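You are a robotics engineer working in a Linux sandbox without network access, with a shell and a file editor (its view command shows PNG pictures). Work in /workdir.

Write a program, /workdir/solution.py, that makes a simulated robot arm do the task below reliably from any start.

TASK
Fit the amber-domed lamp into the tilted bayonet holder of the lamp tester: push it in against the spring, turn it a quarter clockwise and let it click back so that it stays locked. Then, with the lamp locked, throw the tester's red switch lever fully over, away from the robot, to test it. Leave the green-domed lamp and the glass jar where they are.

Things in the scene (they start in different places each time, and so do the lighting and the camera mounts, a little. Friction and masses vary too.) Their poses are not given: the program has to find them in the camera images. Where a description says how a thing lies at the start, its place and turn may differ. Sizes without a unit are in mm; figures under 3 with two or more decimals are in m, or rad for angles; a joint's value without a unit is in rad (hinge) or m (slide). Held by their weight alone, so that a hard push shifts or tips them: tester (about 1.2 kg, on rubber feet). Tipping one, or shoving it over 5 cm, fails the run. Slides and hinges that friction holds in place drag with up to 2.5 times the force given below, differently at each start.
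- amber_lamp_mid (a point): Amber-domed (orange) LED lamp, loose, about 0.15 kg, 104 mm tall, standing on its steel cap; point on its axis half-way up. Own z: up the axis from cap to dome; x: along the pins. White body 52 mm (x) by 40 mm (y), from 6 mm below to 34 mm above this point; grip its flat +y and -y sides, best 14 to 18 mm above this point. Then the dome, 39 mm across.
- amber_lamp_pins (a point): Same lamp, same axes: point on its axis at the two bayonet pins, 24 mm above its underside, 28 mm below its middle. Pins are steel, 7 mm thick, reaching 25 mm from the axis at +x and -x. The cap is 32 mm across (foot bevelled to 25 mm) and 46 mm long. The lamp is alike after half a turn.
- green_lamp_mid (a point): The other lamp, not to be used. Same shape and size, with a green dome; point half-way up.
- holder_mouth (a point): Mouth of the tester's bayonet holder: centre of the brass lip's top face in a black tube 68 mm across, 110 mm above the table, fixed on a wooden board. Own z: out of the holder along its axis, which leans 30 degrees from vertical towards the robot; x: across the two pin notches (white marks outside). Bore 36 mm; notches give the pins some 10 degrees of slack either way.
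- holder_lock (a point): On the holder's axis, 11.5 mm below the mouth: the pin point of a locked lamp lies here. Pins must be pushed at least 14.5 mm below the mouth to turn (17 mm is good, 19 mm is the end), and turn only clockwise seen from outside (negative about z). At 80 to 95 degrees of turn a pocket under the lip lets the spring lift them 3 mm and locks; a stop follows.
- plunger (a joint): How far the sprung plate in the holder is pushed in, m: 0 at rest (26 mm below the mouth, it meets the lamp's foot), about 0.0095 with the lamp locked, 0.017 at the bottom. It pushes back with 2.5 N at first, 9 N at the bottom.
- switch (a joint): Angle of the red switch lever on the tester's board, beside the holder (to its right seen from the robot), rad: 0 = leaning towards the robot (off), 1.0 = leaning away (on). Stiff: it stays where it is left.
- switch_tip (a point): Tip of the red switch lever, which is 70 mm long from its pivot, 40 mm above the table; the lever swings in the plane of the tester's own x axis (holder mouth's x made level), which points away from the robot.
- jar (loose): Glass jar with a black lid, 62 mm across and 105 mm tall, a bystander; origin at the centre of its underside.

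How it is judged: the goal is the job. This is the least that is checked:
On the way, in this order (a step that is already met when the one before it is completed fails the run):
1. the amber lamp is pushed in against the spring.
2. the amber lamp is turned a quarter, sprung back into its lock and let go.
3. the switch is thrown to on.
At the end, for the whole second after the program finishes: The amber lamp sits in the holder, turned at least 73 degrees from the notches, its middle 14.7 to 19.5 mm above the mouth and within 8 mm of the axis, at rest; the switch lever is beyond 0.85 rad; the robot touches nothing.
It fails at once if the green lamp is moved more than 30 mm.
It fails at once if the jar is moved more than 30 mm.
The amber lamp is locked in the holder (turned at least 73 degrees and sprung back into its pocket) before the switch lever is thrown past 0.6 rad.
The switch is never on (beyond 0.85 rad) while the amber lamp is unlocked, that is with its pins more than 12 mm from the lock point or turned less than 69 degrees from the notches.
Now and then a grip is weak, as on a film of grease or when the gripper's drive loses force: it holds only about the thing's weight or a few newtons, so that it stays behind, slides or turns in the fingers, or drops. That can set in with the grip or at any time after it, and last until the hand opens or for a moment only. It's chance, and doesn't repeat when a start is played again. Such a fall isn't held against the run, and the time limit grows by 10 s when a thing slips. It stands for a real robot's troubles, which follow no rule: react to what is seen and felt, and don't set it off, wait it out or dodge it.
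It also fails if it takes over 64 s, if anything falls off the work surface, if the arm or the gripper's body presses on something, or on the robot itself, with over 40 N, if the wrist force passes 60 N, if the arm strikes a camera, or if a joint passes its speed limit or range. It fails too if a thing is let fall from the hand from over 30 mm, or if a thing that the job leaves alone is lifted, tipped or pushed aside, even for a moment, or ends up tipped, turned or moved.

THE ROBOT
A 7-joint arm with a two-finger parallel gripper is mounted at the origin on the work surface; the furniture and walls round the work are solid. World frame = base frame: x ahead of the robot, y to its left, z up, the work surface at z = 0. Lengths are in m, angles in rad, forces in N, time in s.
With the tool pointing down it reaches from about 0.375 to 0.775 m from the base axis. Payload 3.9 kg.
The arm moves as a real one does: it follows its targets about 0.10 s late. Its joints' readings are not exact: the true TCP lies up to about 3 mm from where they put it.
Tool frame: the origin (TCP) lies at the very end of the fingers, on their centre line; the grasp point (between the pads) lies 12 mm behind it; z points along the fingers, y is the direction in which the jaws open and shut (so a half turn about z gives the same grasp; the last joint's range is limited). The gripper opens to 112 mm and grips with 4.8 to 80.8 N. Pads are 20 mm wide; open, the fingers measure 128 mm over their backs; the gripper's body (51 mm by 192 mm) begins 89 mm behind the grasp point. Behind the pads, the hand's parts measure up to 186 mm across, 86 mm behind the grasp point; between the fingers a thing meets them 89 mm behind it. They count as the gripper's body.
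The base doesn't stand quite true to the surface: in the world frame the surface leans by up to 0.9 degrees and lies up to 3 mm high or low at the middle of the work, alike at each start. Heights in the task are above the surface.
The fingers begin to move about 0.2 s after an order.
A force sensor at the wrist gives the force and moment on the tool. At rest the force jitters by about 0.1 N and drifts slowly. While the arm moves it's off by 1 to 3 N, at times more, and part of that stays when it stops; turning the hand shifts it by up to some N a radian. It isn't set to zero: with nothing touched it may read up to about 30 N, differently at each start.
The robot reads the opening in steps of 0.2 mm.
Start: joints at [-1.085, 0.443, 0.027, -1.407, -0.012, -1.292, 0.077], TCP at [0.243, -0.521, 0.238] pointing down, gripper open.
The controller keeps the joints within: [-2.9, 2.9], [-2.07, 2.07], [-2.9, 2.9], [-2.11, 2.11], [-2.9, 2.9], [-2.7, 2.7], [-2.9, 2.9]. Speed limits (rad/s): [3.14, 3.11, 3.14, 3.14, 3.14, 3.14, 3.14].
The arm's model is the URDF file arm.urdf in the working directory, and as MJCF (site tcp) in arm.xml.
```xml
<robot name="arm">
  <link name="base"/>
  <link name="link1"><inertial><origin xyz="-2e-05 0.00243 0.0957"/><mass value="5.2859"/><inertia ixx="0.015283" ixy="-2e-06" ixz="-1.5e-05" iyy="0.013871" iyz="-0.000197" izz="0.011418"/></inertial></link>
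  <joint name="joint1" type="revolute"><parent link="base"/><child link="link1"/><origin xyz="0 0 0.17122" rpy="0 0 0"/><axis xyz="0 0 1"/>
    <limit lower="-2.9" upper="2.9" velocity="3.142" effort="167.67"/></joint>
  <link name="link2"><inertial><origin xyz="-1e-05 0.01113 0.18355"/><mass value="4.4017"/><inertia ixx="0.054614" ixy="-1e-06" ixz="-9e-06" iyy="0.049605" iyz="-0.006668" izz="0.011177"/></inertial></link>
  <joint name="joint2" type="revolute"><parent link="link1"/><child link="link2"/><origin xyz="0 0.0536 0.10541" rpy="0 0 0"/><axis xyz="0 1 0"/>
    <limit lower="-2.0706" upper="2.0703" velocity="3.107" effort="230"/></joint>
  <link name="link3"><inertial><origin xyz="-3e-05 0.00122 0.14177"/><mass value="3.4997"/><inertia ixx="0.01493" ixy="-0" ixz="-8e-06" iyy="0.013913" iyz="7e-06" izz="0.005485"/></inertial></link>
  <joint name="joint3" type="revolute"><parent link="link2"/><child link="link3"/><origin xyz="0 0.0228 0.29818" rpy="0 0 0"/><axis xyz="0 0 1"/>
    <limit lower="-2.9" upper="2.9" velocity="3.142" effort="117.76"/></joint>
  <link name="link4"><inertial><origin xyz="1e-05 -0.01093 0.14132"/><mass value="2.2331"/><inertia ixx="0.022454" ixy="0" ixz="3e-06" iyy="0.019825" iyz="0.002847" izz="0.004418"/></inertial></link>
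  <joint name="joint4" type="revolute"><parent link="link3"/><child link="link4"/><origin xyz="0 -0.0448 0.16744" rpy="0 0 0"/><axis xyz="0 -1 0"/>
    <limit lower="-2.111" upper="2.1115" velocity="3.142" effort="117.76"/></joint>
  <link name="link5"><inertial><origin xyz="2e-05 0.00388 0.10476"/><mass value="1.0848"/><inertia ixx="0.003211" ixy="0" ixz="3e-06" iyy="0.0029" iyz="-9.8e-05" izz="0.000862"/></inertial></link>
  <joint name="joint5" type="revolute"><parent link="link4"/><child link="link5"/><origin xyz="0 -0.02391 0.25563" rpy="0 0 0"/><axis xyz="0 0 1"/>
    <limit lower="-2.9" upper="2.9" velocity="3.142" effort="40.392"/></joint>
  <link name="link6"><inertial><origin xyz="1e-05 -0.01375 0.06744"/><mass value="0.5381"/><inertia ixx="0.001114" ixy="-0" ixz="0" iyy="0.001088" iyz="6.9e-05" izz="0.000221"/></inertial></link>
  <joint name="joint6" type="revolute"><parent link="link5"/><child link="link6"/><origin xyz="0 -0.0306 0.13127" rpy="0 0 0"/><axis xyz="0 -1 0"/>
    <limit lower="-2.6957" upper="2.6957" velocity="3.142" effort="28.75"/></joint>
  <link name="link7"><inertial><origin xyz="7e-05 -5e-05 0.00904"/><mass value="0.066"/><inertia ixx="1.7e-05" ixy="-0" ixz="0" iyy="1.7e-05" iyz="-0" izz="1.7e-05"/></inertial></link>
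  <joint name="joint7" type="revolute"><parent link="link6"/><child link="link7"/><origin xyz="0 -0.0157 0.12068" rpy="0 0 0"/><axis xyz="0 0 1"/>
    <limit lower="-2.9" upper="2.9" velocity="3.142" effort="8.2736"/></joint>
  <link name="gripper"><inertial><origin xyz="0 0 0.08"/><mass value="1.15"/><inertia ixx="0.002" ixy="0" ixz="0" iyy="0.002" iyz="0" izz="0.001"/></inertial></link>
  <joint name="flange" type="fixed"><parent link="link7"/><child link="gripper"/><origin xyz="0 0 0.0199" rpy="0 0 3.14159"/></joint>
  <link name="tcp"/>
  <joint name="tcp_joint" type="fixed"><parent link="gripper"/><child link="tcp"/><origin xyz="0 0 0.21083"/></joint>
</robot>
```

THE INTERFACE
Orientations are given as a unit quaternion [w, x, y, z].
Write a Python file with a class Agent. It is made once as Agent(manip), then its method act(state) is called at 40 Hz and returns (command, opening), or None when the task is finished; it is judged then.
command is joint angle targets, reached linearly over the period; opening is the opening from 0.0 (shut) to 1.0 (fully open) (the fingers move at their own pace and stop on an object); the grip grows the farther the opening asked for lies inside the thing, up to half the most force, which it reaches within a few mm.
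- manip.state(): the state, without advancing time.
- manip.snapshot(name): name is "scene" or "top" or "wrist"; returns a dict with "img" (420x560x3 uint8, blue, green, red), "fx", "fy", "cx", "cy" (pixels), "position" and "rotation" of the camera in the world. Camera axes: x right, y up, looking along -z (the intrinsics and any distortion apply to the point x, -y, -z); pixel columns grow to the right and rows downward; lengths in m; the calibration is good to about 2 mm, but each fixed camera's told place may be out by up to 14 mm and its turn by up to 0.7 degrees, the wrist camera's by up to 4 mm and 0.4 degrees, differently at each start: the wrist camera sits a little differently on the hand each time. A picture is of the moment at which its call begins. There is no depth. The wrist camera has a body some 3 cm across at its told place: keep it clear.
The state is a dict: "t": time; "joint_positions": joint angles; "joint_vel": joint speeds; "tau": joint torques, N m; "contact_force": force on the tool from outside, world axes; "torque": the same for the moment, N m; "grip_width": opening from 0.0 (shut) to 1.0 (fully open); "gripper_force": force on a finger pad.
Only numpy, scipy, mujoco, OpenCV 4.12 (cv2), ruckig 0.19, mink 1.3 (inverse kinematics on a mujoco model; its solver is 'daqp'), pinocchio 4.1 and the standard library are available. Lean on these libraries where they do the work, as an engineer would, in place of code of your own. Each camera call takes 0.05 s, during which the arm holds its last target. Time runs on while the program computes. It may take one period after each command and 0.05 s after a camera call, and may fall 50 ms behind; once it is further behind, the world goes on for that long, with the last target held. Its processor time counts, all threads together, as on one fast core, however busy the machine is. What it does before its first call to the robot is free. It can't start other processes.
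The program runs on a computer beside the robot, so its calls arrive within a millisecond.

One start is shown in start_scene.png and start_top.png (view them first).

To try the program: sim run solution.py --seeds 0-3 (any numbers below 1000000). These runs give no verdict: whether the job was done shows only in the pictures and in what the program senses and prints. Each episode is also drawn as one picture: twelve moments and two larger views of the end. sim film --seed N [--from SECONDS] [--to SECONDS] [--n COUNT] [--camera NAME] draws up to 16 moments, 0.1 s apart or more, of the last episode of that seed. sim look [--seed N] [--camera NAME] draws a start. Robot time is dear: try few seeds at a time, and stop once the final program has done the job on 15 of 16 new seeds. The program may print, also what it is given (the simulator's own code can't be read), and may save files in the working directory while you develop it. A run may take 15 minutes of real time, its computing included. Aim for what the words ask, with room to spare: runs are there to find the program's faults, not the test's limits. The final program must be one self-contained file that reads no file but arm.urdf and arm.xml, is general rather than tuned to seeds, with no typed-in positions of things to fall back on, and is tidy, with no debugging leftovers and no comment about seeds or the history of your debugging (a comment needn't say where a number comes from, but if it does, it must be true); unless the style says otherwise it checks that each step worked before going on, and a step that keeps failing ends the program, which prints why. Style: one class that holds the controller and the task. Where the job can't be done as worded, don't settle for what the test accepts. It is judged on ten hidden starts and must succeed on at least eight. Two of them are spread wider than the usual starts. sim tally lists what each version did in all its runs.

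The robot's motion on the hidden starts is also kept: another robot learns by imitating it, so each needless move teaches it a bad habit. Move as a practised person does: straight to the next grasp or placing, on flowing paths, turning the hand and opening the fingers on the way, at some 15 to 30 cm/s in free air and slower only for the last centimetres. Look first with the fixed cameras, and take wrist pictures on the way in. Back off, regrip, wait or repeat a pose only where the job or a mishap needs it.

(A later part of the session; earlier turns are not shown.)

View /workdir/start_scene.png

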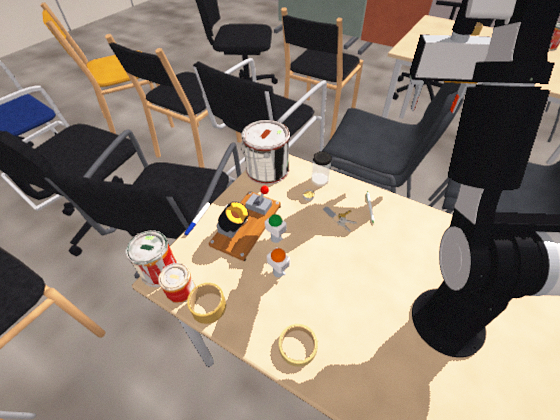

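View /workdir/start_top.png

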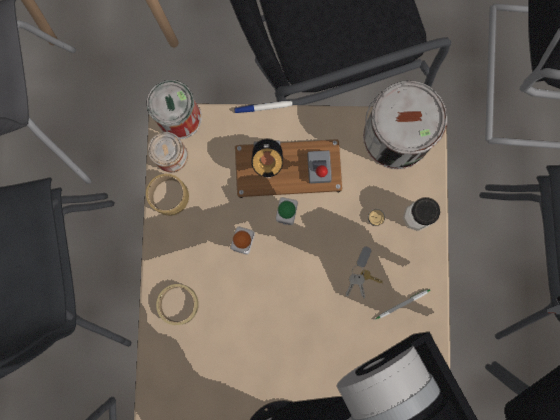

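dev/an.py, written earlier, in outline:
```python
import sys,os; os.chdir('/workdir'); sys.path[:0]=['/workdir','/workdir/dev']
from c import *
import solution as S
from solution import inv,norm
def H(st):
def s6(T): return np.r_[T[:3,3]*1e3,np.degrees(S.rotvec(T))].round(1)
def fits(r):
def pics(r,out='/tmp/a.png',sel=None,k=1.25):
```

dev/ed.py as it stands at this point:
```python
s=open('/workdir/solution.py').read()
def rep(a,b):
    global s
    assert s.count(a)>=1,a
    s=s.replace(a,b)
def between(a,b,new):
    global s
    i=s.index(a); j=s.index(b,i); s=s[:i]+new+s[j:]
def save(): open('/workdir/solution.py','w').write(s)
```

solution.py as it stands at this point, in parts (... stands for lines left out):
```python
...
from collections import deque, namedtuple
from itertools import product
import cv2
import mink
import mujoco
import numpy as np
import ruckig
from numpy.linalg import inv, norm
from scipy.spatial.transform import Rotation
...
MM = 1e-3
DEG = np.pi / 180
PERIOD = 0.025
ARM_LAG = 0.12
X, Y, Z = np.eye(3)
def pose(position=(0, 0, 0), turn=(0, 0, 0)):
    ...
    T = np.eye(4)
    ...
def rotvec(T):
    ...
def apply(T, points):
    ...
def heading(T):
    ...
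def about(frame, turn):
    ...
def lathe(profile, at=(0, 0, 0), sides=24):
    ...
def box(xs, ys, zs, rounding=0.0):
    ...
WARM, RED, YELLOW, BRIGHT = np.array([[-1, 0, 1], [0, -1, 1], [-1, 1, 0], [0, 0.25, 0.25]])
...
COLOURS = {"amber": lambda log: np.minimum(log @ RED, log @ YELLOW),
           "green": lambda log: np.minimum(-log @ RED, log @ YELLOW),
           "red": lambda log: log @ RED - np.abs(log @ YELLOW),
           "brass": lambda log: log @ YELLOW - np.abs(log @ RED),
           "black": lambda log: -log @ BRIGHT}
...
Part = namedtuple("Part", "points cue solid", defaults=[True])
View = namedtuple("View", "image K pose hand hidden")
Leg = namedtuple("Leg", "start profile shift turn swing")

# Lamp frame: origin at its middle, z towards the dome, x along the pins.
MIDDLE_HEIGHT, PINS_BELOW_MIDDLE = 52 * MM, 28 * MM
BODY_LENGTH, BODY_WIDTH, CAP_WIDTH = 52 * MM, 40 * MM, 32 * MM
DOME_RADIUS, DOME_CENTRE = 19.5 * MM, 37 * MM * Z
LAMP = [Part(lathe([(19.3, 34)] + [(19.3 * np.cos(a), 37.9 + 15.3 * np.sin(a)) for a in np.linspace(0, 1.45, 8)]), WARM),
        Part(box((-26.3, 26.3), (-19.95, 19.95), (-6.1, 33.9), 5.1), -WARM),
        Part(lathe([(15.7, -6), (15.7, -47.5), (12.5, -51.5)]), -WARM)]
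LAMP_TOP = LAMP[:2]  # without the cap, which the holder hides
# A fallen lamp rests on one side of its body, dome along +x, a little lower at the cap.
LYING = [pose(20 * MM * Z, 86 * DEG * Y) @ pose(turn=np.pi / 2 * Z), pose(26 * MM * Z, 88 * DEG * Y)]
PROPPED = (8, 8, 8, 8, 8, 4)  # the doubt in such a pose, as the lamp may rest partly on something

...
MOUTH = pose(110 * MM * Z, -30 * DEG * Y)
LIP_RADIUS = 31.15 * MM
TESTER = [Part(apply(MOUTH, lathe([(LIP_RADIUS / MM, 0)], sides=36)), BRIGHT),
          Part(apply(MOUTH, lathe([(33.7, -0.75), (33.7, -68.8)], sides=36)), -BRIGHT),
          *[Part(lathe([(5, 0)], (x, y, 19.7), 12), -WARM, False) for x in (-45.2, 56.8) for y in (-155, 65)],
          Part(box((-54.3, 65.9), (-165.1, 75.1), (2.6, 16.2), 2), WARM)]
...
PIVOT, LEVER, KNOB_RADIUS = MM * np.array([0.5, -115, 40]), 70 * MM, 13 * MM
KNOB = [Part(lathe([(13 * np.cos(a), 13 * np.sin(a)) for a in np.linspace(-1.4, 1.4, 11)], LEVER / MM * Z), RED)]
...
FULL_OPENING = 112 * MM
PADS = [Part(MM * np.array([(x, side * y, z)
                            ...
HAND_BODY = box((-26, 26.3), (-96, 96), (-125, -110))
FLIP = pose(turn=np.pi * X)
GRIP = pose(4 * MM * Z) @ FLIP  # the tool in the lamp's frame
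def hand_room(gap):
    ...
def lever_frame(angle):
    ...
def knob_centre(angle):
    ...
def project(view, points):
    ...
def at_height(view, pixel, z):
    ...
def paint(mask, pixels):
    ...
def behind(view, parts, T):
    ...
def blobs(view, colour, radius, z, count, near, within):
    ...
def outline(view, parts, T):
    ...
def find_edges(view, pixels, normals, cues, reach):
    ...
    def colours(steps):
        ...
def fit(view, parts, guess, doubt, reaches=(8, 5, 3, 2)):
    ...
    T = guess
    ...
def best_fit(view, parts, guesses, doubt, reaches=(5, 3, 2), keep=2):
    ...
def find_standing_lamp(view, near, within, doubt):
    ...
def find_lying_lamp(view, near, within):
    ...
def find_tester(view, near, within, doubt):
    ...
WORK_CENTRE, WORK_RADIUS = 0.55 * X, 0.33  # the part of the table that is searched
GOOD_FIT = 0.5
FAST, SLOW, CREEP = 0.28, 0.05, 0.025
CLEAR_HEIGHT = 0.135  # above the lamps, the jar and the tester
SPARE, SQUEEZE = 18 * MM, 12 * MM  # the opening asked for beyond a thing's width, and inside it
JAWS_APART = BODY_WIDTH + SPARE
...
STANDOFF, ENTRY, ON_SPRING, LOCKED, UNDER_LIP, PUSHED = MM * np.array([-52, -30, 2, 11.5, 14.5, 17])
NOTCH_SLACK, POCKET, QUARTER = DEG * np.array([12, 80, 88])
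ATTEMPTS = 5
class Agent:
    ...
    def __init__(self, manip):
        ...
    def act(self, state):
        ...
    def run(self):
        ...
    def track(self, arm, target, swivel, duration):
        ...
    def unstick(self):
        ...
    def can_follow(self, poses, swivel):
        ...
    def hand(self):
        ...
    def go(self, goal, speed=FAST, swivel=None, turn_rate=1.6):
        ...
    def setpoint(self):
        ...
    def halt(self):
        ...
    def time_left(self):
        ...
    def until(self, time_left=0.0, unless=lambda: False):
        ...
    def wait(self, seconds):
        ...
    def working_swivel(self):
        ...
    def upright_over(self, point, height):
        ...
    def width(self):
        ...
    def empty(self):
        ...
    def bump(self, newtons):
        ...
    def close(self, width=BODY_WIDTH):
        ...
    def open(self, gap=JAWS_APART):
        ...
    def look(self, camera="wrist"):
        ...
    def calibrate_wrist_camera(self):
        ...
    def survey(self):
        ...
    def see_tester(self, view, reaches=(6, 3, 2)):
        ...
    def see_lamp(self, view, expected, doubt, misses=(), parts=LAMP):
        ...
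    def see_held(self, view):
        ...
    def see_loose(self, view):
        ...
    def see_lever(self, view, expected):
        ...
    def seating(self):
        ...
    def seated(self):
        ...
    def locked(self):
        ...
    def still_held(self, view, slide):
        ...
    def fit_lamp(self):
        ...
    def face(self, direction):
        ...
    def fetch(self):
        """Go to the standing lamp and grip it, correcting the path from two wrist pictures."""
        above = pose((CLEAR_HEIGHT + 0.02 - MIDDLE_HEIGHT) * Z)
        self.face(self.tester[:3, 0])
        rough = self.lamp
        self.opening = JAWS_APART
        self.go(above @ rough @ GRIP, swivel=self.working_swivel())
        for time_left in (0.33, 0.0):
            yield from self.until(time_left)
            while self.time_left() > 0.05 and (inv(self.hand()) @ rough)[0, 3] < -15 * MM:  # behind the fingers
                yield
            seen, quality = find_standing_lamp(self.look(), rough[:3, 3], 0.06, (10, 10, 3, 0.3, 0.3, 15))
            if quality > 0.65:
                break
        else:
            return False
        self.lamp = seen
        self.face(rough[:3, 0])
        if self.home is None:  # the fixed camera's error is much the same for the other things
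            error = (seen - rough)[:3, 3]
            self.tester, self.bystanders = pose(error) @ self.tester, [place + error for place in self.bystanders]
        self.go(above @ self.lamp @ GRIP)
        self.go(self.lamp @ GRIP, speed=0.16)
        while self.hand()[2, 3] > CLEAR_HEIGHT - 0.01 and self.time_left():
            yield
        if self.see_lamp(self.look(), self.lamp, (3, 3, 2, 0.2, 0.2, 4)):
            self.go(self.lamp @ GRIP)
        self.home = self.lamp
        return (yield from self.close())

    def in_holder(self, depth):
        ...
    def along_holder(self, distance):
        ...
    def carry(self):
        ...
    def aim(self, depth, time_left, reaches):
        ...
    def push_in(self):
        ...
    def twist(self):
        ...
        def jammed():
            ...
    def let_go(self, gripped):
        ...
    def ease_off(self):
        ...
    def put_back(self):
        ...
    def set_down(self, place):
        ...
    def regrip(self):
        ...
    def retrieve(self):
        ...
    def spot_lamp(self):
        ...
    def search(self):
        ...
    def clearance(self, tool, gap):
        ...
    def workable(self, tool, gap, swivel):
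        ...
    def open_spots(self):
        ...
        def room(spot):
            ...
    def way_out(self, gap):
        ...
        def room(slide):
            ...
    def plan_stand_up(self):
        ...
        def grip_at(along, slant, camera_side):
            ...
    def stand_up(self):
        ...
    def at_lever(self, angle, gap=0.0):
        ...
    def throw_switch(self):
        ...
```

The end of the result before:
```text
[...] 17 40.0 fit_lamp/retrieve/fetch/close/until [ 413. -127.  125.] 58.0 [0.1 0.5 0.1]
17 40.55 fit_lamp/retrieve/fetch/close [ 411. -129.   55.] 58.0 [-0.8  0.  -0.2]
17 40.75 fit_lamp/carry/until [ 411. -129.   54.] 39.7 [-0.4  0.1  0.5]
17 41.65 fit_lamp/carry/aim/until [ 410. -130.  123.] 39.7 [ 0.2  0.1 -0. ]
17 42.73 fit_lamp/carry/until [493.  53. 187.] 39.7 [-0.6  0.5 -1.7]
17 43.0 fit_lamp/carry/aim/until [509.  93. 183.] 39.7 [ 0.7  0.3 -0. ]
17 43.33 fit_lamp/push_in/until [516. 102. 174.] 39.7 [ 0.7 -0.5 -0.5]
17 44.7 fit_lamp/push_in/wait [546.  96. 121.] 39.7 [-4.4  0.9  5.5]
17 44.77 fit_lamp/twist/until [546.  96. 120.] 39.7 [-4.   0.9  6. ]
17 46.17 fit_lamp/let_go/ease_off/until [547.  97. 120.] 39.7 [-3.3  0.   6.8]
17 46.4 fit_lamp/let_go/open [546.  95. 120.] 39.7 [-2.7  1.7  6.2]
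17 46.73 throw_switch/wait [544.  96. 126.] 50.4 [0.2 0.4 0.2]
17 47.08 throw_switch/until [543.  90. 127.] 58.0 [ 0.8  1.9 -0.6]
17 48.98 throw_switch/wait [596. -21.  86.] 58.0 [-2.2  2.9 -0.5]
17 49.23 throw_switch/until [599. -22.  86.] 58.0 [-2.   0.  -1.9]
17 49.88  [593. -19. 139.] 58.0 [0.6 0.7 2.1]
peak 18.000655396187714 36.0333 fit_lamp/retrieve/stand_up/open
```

```bash
cd /workdir; python -m pyflakes solution.py 2>&1 | head; awk 'length>120{print FILENAME": "FNR}' solution.py; cat > dev/t5.py <<'EOF'
from an import *
import mink,glob,pickle
from solution import pose,Z,X,Y,MM,DEG
for n in range(4,18):
    L=load('r%d'%n)['log']; l=[l for l in L if 'carry' in l['where']][0]
    print(n,l['lamp'][:2,3],round(S.heading(l['lamp'])/DEG),l['tester'][:2,3],round(S.heading(l['tester'])/DEG))
rng=np.random.default_rng(0); q0=np.array([-1.085,0.443,0.027,-1.407,-0.012,-1.292,0.077]); bad=0
for i in range(200):
    a=S.Agent(None); a.commanded.update(q0); a.state=dict(joint_positions=q0); a.goal=a.hand(); a.swivel=q0[2]
    a.tester=pose((rng.uniform(.50,.68),rng.uniform(-.08,.17),0),rng.uniform(-30,30)*DEG*Z)
    a.lamp=pose((rng.uniform(.35,.50),rng.choice([-1,1])*rng.uniform(.05,.24),.052),rng.uniform(-90,90)*DEG*Z); a.face(a.tester[:3,0]); a.held=inv(S.GRIP)
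    g=a.lamp@S.GRIP; p=a.in_holder(S.PUSHED); ax=a.tester@S.MOUTH
    path=[pose(.103*Z)@g,g,pose(.135*Z)@g,a.in_holder(S.STANDOFF),p,S.about(ax,-S.QUARTER*Z)@p,pose(.04*Z)@a.at_lever(0,.007),a.at_lever(0),a.at_lever(1.02)]
    arm=mink.Configuration(a.model,q0); start=a.goal; sw0=a.swivel; sw=a.working_swivel(); worst=[]
    for end in path:
        for s in np.linspace(0,1,21)[1:]:
            T=pose(turn=s*S.rotvec(end@inv(start)))@start; T[:3,3]=(1-s)*start[:3,3]+s*end[:3,3]; a.track(arm,T,sw0+s*(sw-sw0),.1)
        worst.append(norm(a.tool_task.compute_error(arm))*1e3); start=end; sw0=sw
    if max(worst)>1: bad+=1; print(a.lamp[:2,3],round(S.heading(a.lamp)/DEG),a.tester[:2,3],round(S.heading(a.tester)/DEG),np.round(worst,1))
print('bad',bad)
EOF
python dev/t5.py
```

```text
solution.py: 88
4 [0.492  0.0424] -38 [0.6064 0.0909] -10
5 [0.4632 0.0058] 56 [0.5884 0.0448] -5
6 [ 0.5196 -0.0512] 26 [0.6244 0.0504] -2
7 [0.5496 0.1549] 31 [0.5678 0.0043] -6
8 [ 0.4267 -0.054 ] -25 [0.612  0.0647] 6
9 [0.514 0.081] 41 [0.6306 0.0975] 6
10 [0.5191 0.1124] 8 [0.6139 0.0271] -8
11 [ 0.4364 -0.037 ] -83 [0.5979 0.0301] -11
12 [0.3824 0.1768] 67 [0.5095 0.0706] -8
13 [0.3873 0.172 ] 44 [0.6234 0.1042] -6
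14 [ 0.5376 -0.0558] -9 [0.6225 0.0734] 9
15 [ 0.5389 -0.1117] -23 [0.5623 0.1109] -10
16 [0.3982 0.19  ] 64 [0.6229 0.054 ] -3
17 [ 0.4435 -0.0942] -22 [0.5541 0.0953] -3
[0.4403 0.2329] -77 [ 0.6211 -0.0312] 5 [0.  0.  0.  2.5 0.  0.  0.  0.  0. ]
[0.4044 0.2293] -54 [ 0.559  -0.0361] 10 [0. 0. 0. 1. 0. 0. 0. 0. 0.]
[ 0.376  -0.2189] 104 [0.589  0.0381] 19 [ 1.2 29.3  0.   0.   0.   0.   0.   0.   0. ]
[0.3935 0.2047] 106 [0.5279 0.1679] 25 [1.3 0.  0.  0.  0.  0.  0.  0.  0. ]
[0.3747 0.1222] -88 [ 0.6542 -0.0605] -7 [0.  0.  0.  1.5 0.  0.  0.  0.  0. ]
[0.3504 0.1989] 91 [ 0.5654 -0.0321] 12 [1.6 0.  0.  0.  0.  0.  0.  0.  0. ]
bad 6
```

```bash
cd /workdir; sed -i 's/worst.append(norm(a.tool_task.compute_error(arm))\*1e3);/worst.append(norm(a.tool_task.compute_error(arm))*1e3); Q=arm.q.copy() if worst[-1]==max(worst) else Q;/; s/np.round(worst,1))/np.round(worst,1),Q.round(2))/; s/range(200)/range(500)/; s/rng.uniform(.35,.50)/rng.uniform(.35,.58)/; s/for n in range(4,18)/for n in []/' dev/t5.py; python dev/t5.py
```

```text
[0.4885 0.2329] -77 [ 0.6211 -0.0312] 5 [0.  0.  0.  2.4 0.  0.  0.  0.  0. ] [ 0.62  0.56 -0.94 -1.8   1.01 -0.66 -0.93]
[ 0.3898 -0.2189] 104 [0.589  0.0381] 19 [ 1.2 26.6  0.   0.   0.   0.   0.   0.   0. ] [ 0.19  0.84 -0.95 -1.79  0.8  -0.96 -2.88]
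[0.3879 0.1222] -88 [ 0.6542 -0.0605] -7 [0.  0.  0.  1.5 0.  0.  0.  0.  0. ] [ 0.57  0.56 -0.81 -1.75  0.75 -0.54 -0.49]
[0.3507 0.1989] 91 [ 0.5654 -0.0321] 12 [1.5 0.  0.  0.  0.  0.  0.  0.  0. ] [ 1.38  0.72 -1.19 -1.79  0.74 -1.15 -1.65]
[0.3628 0.1546] -85 [0.6455 0.003 ] 4 [0.  0.  0.  2.1 0.  0.  0.  0.  0. ] [ 0.66  0.56 -0.85 -1.77  0.87 -0.59 -0.72]
[0.4025 0.1585] 101 [ 0.5429 -0.0498] 17 [1.1 0.  0.  0.  0.  0.  0.  0.  0. ] [ 1.19  0.92 -1.33 -1.7   0.93 -1.3  -2.11]
[0.4551 0.239 ] -61 [ 0.5847 -0.0394] 3 [0.  0.  0.  1.7 0.  0.  0.  0.  0. ] [ 0.71  0.58 -1.08 -1.88  1.1  -0.69 -1.01]
[ 0.3925 -0.2208] 105 [0.6272 0.1008] 29 [0.6 6.2 0.  0.  0.  0.  0.  0.  0. ] [ 0.14  0.79 -0.87 -1.8   0.74 -0.92 -2.88]
[0.4186 0.2059] -69 [0.6516 0.0392] 8 [0.  0.  0.  1.2 0.  0.  0.  0.  0. ] [ 0.68  0.56 -0.83 -1.75  0.87 -0.6  -0.74]
bad 9
```

```bash
cd /workdir/dev; cat > e11.py <<'EOF'
from ed import *
rep('''        self.face(self.tester[:3, 0])
''','''        outward = self.lamp[:3, 3] / norm(self.lamp[:3, 3])
        self.face(self.tester[:3, 0] + outward)  # a short turn to the holder, within the last joint's range
''')
rep('''LAMP = [Part(lathe([(19.3, 34)] + [(19.3 * np.cos(a), 37.9 + 15.3 * np.sin(a)) for a in np.linspace(0, 1.45, 8)]), WARM),
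''','''DOME_PROFILE = [(19.3, 34)] + [(19.3 * np.cos(a), 37.9 + 15.3 * np.sin(a)) for a in np.linspace(0, 1.45, 8)]
LAMP = [Part(lathe(DOME_PROFILE), WARM),
''')
save()
EOF
python e11.py; cd ..; sed -i 's/a.face(a.tester\[:3,0\])/a.face(a.tester[:3,0]+a.lamp[:3,3]\/norm(a.lamp[:3,3]))/; s/max(worst)>1:/max(worst)>3:/' dev/t5.py; python dev/t5.py; awk 'length>120{print FILENAME": "FNR}' solution.py; sim run solution.py --seeds 100-103
```

```text
bad 0
seed 100: ran (14.2 s)
  peaks (forces smoothed over 0.04 s; joint_speed as a share of its limit): {'wrist_N': 7.35, 'joint_speed': 0.51}
seed 101: ran (13.82 s)
  peaks (forces smoothed over 0.04 s; joint_speed as a share of its limit): {'wrist_N': 7.11, 'joint_speed': 0.51}
seed 102: ran (14.3 s)
  peaks (forces smoothed over 0.04 s; joint_speed as a share of its limit): {'wrist_N': 7.19, 'joint_speed': 0.51}
seed 103: ran (14.05 s)
  peaks (forces smoothed over 0.04 s; joint_speed as a share of its limit): {'wrist_N': 6.84, 'joint_speed': 0.68}
seed 100 drawn, picture: /workdir/pics/film_46_100.png
seed 101 drawn, picture: /workdir/pics/film_46_101.png
seed 102 drawn, picture: /workdir/pics/film_46_102.png
seed 103 drawn, picture: /workdir/pics/film_46_103.png
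4 run
```

```bash
cd /workdir; cat > dev/ends.py <<'EOF'
import sys,glob,cv2,numpy as np,os
ims=[]
for s in sys.argv[1:]:
    f=max(glob.glob(f'/workdir/pics/film_*_{s}.png'),key=os.path.getmtime); im=cv2.imread(f)[675:].copy()
    cv2.putText(im,s,(500,40),0,1.2,(255,0,0),3); ims.append(im)
cv2.imwrite('/tmp/ends.png',np.vstack(ims))
EOF
python dev/ends.py 100 101 102 103; sim tally | tail -2
```

View /tmp/ends.png

```text
version 15, dev/rec.py: 1 runs, on seeds 17; peak wrist force 17 N, highest fall 112 mm, largest shift of a thing to be left alone 4 mm
version 16, solution.py as it stands: 4 runs, on seeds 100-103; peak wrist force 7 N, highest fall 0 mm, largest shift of a thing to be left alone 0 mm
```

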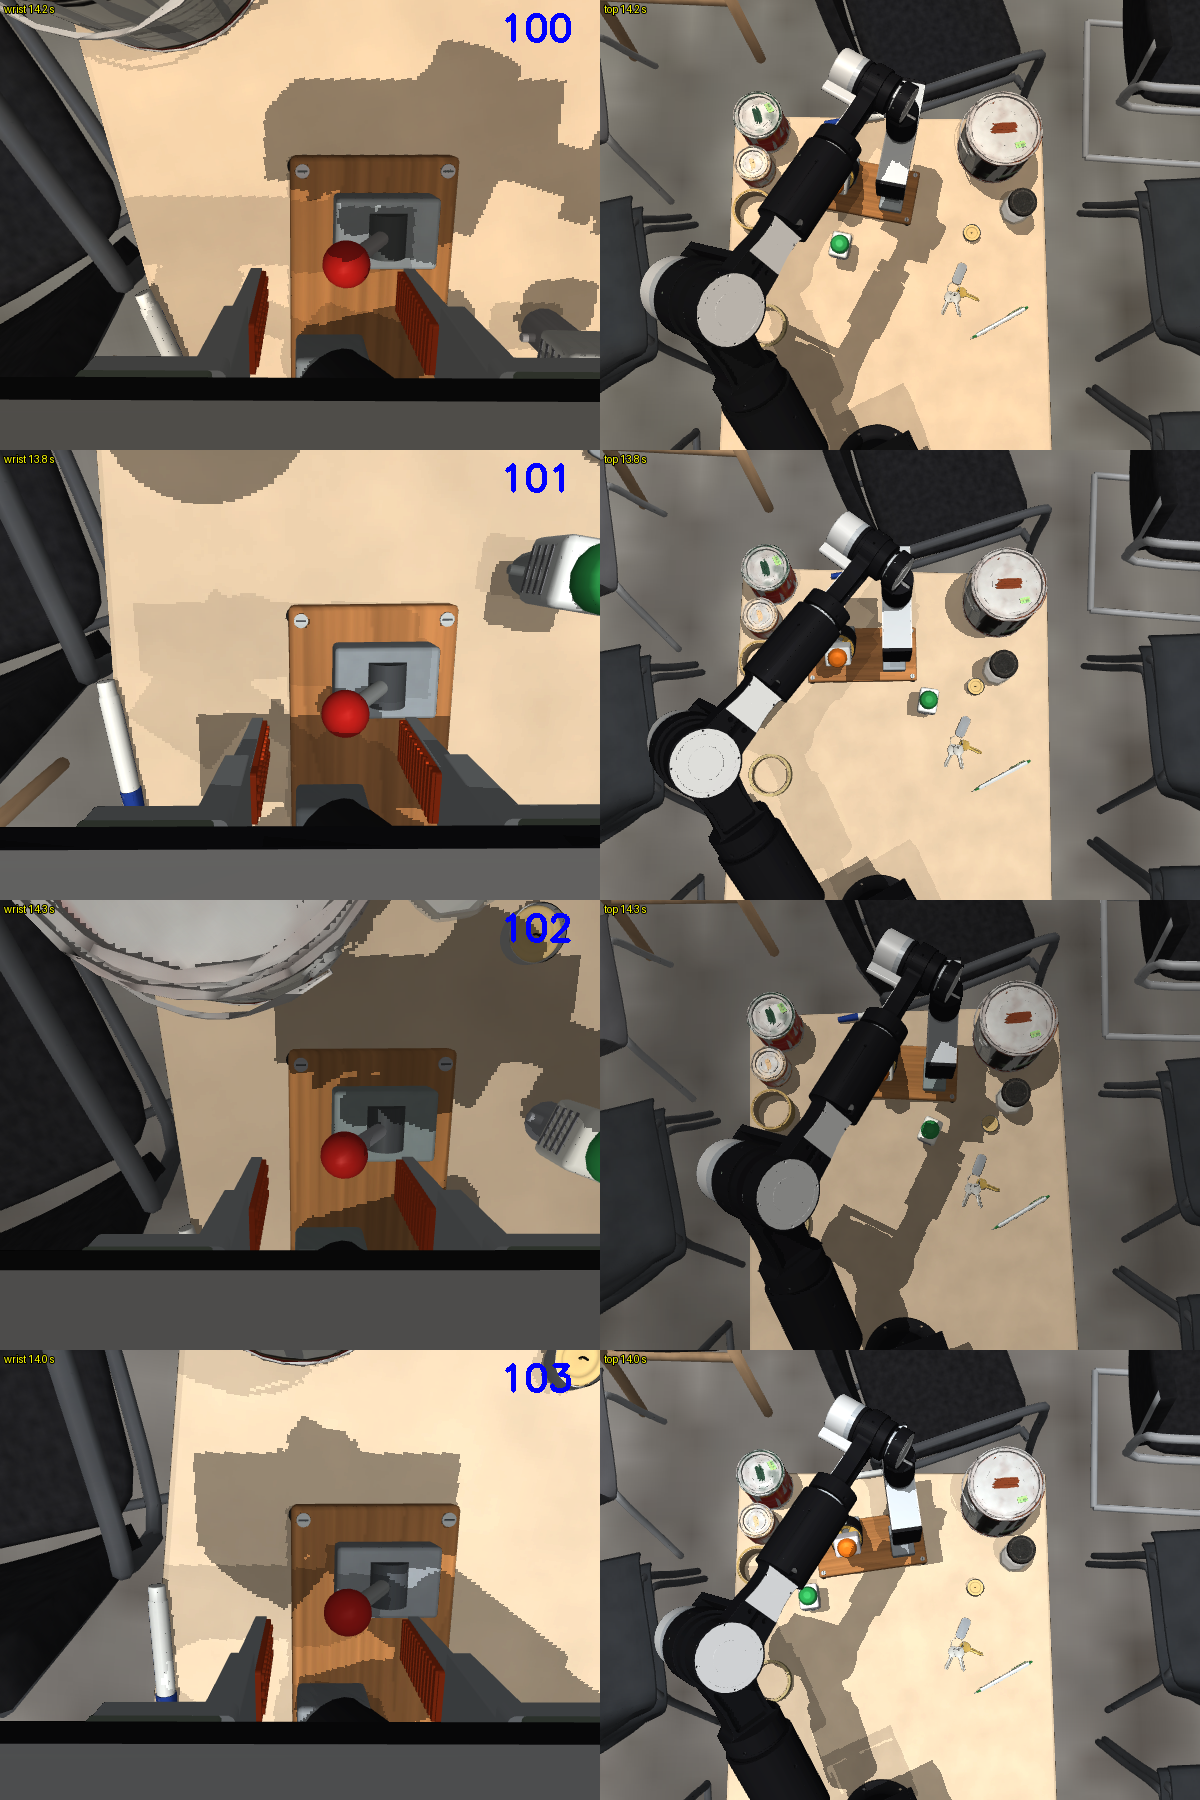

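```bash
cd /workdir; sim run solution.py --seeds 104-109; python dev/ends.py 104 105 106 107 108 109; python -c "
import cv2,numpy as np
im=cv2.imread('/tmp/ends.png'); h=im.shape[0]//2; cv2.imwrite('/tmp/ends.png',cv2.resize(np.hstack([im[:h],im[h:]]),None,fx=.75,fy=.75,interpolation=cv2.INTER_AREA))"; sim tally | tail -1
```

View /tmp/ends.png

```text
seed 104: ran (13.37 s)
  peaks (forces smoothed over 0.04 s; joint_speed as a share of its limit): {'wrist_N': 7.09, 'joint_speed': 0.51}
seed 105: ran (14.27 s)
  peaks (forces smoothed over 0.04 s; joint_speed as a share of its limit): {'wrist_N': 7.35, 'joint_speed': 0.72}
seed 106: ran (13.57 s)
  peaks (forces smoothed over 0.04 s; joint_speed as a share of its limit): {'wrist_N': 7.24, 'joint_speed': 0.51}
seed 107: ran (14.47 s)
  peaks (forces smoothed over 0.04 s; joint_speed as a share of its limit): {'wrist_N': 7.79, 'joint_speed': 0.76}
seed 108: ran (13.6 s)
  peaks (forces smoothed over 0.04 s; joint_speed as a share of its limit): {'wrist_N': 7.09, 'joint_speed': 0.51}
seed 109: ran (14.0 s)
  peaks (forces smoothed over 0.04 s; joint_speed as a share of its limit): {'wrist_N': 7.33, 'joint_speed': 0.69}
seed 104 drawn, picture: /workdir/pics/film_52_104.png
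seed 105 drawn, picture: /workdir/pics/film_52_105.png
seed 106 drawn, picture: /workdir/pics/film_52_106.png
seed 107 drawn, picture: /workdir/pics/film_52_107.png
seed 108 drawn, picture: /workdir/pics/film_52_108.png
seed 109 drawn, picture: /workdir/pics/film_52_109.png
6 run
version 16, solution.py as it stands: 10 runs, on seeds 100-109; peak wrist force 8 N, highest fall 0 mm, largest shift of a thing to be left alone 0 mm
```

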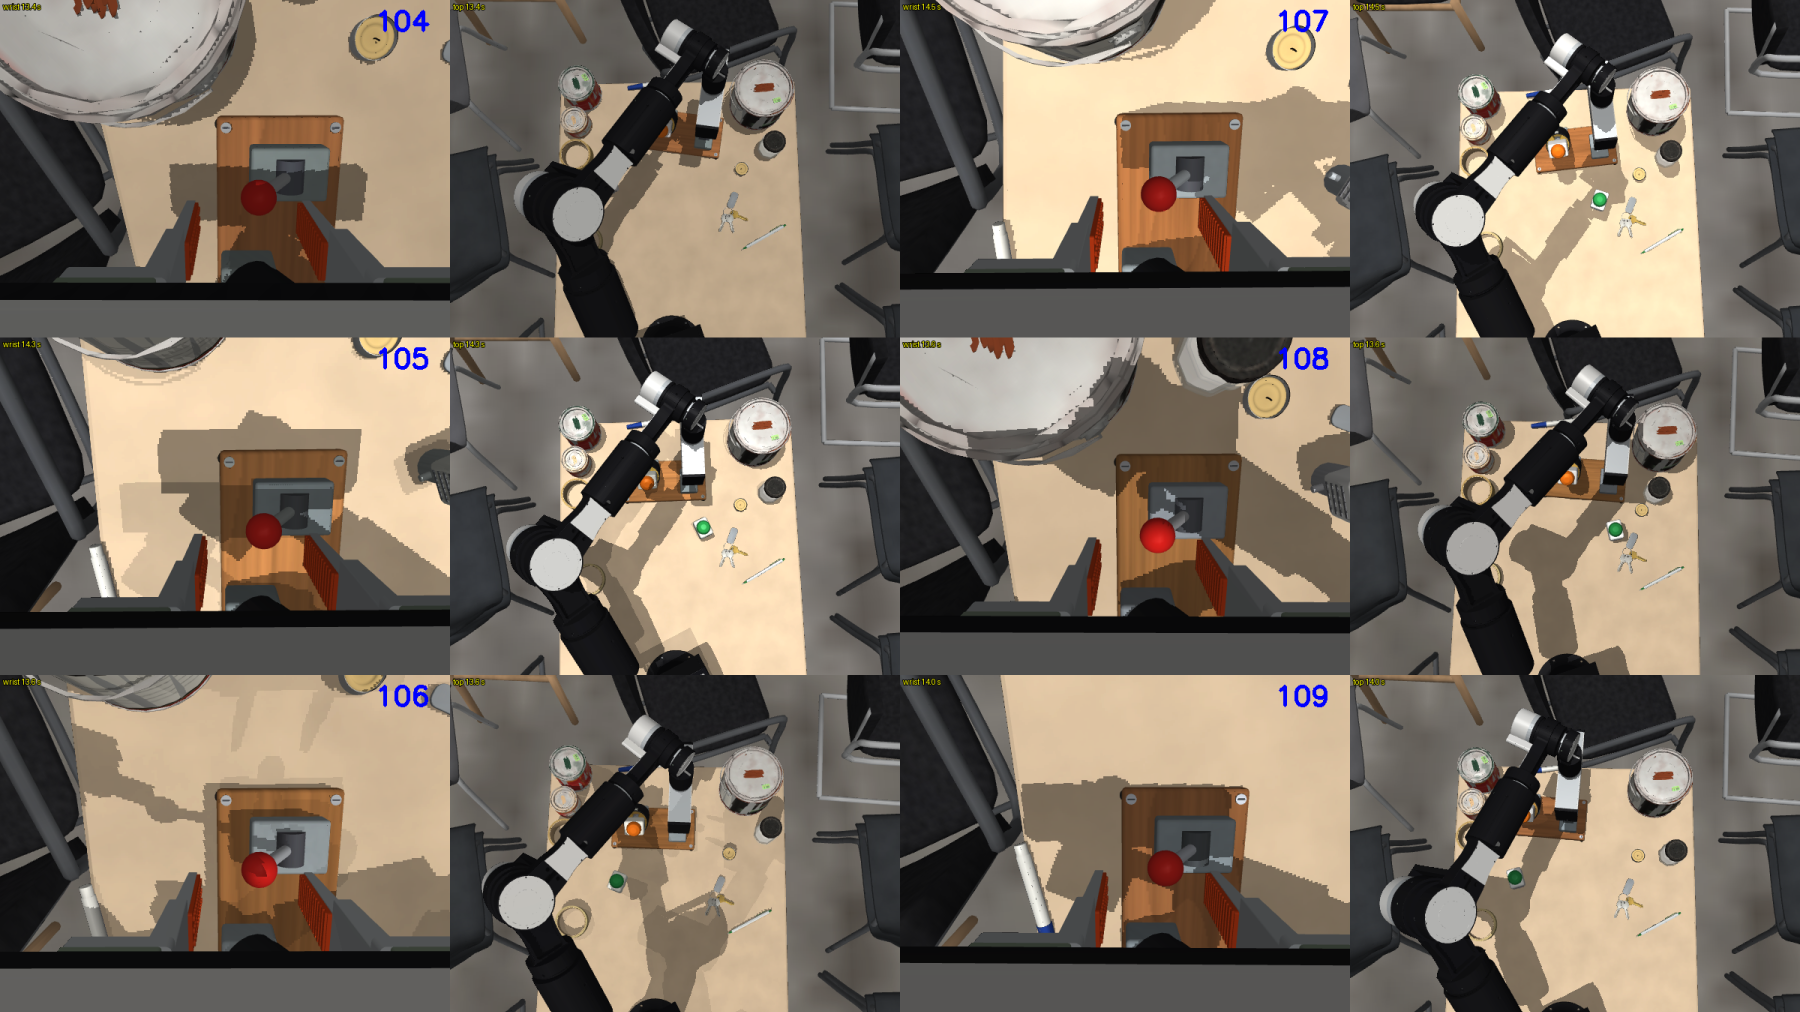

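```bash
cd /workdir; sim run solution.py --seeds 110-115; python dev/ends.py 110 111 112 113 114 115; python -c "
import cv2,numpy as np
im=cv2.imread('/tmp/ends.png'); h=im.shape[0]//2; cv2.imwrite('/tmp/ends.png',cv2.resize(np.hstack([im[:h],im[h:]]),None,fx=.75,fy=.75,interpolation=cv2.INTER_AREA))"; sim tally
```

View /tmp/ends.png

```text
seed 110: ran (13.6 s)
  peaks (forces smoothed over 0.04 s; joint_speed as a share of its limit): {'wrist_N': 7.37, 'joint_speed': 0.51}
seed 111: ran (13.42 s)
  peaks (forces smoothed over 0.04 s; joint_speed as a share of its limit): {'wrist_N': 6.89, 'joint_speed': 0.51}
seed 112: ran (16.7 s)
  peaks (forces smoothed over 0.04 s; joint_speed as a share of its limit): {'wrist_N': 41.81, 'joint_speed': 0.51}
  printed:
    The lamp is not locked at 5.8 s; taking hold of it again.
seed 113: ran (14.1 s)
  peaks (forces smoothed over 0.04 s; joint_speed as a share of its limit): {'wrist_N': 7.31, 'joint_speed': 0.74}
seed 114: ran (13.5 s)
  peaks (forces smoothed over 0.04 s; joint_speed as a share of its limit): {'wrist_N': 6.87, 'joint_speed': 0.51}
seed 115: ran (14.82 s)
  peaks (forces smoothed over 0.04 s; joint_speed as a share of its limit): {'wrist_N': 7.41, 'joint_speed': 0.51}
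seed 110 drawn, picture: /workdir/pics/film_58_110.png
seed 111 drawn, picture: /workdir/pics/film_58_111.png
seed 112 drawn, picture: /workdir/pics/film_58_112.png
seed 113 drawn, picture: /workdir/pics/film_58_113.png
seed 114 drawn, picture: /workdir/pics/film_58_114.png
seed 115 drawn, picture: /workdir/pics/film_58_115.png
6 run
versions 1-4: 19 runs
version 5, dev/rec.py: 3 runs, on seeds 1-3; peak wrist force 20 N, highest fall 0 mm, largest shift of a thing to be left alone 0 mm
version 6, dev/rec.py: 3 runs, on seeds 4-6; peak wrist force 8 N, highest fall 0 mm, largest shift of a thing to be left alone 0 mm
version 7, dev/rec.py: 1 runs, on seeds 4; peak wrist force 7 N, highest fall 0 mm, largest shift of a thing to be left alone 0 mm
version 8, dev/rec.py: 1 runs, on seeds 7; peak wrist force 14 N, highest fall 0 mm, largest shift of a thing to be left alone 0 mm
version 9, dev/rec.py: 1 runs, on seeds 8; peak wrist force 60 N, highest fall 101 mm, largest shift of a thing to be left alone 0 mm
version 10, dev/rec.py: 1 runs, on seeds 8; peak wrist force 5 N, highest fall 105 mm, largest shift of a thing to be left alone 0 mm
version 11, dev/rec.py: 1 runs, on seeds 8; peak wrist force 8 N, highest fall 105 mm, largest shift of a thing to be left alone 3 mm
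version 12, dev/rec.py: 6 runs, on seeds 9-14; peak wrist force 13 N, highest fall 0 mm, largest shift of a thing to be left alone 0 mm
version 13, dev/rec.py: 3 runs, on seeds 15-17; peak wrist force 23 N, highest fall 116 mm, largest shift of a thing to be left alone 0 mm
version 14, dev/rec.py: 2 runs, on seeds 16-17; peak wrist force 27 N, highest fall 110 mm, largest shift of a thing to be left alone 165 mm
version 15, dev/rec.py: 1 runs, on seeds 17; peak wrist force 17 N, highest fall 112 mm, largest shift of a thing to be left alone 4 mm
version 16, solution.py as it stands: 16 runs, on seeds 100-115; peak wrist force 42 N, highest fall 0 mm, largest shift of a thing to be left alone 0 mm
```

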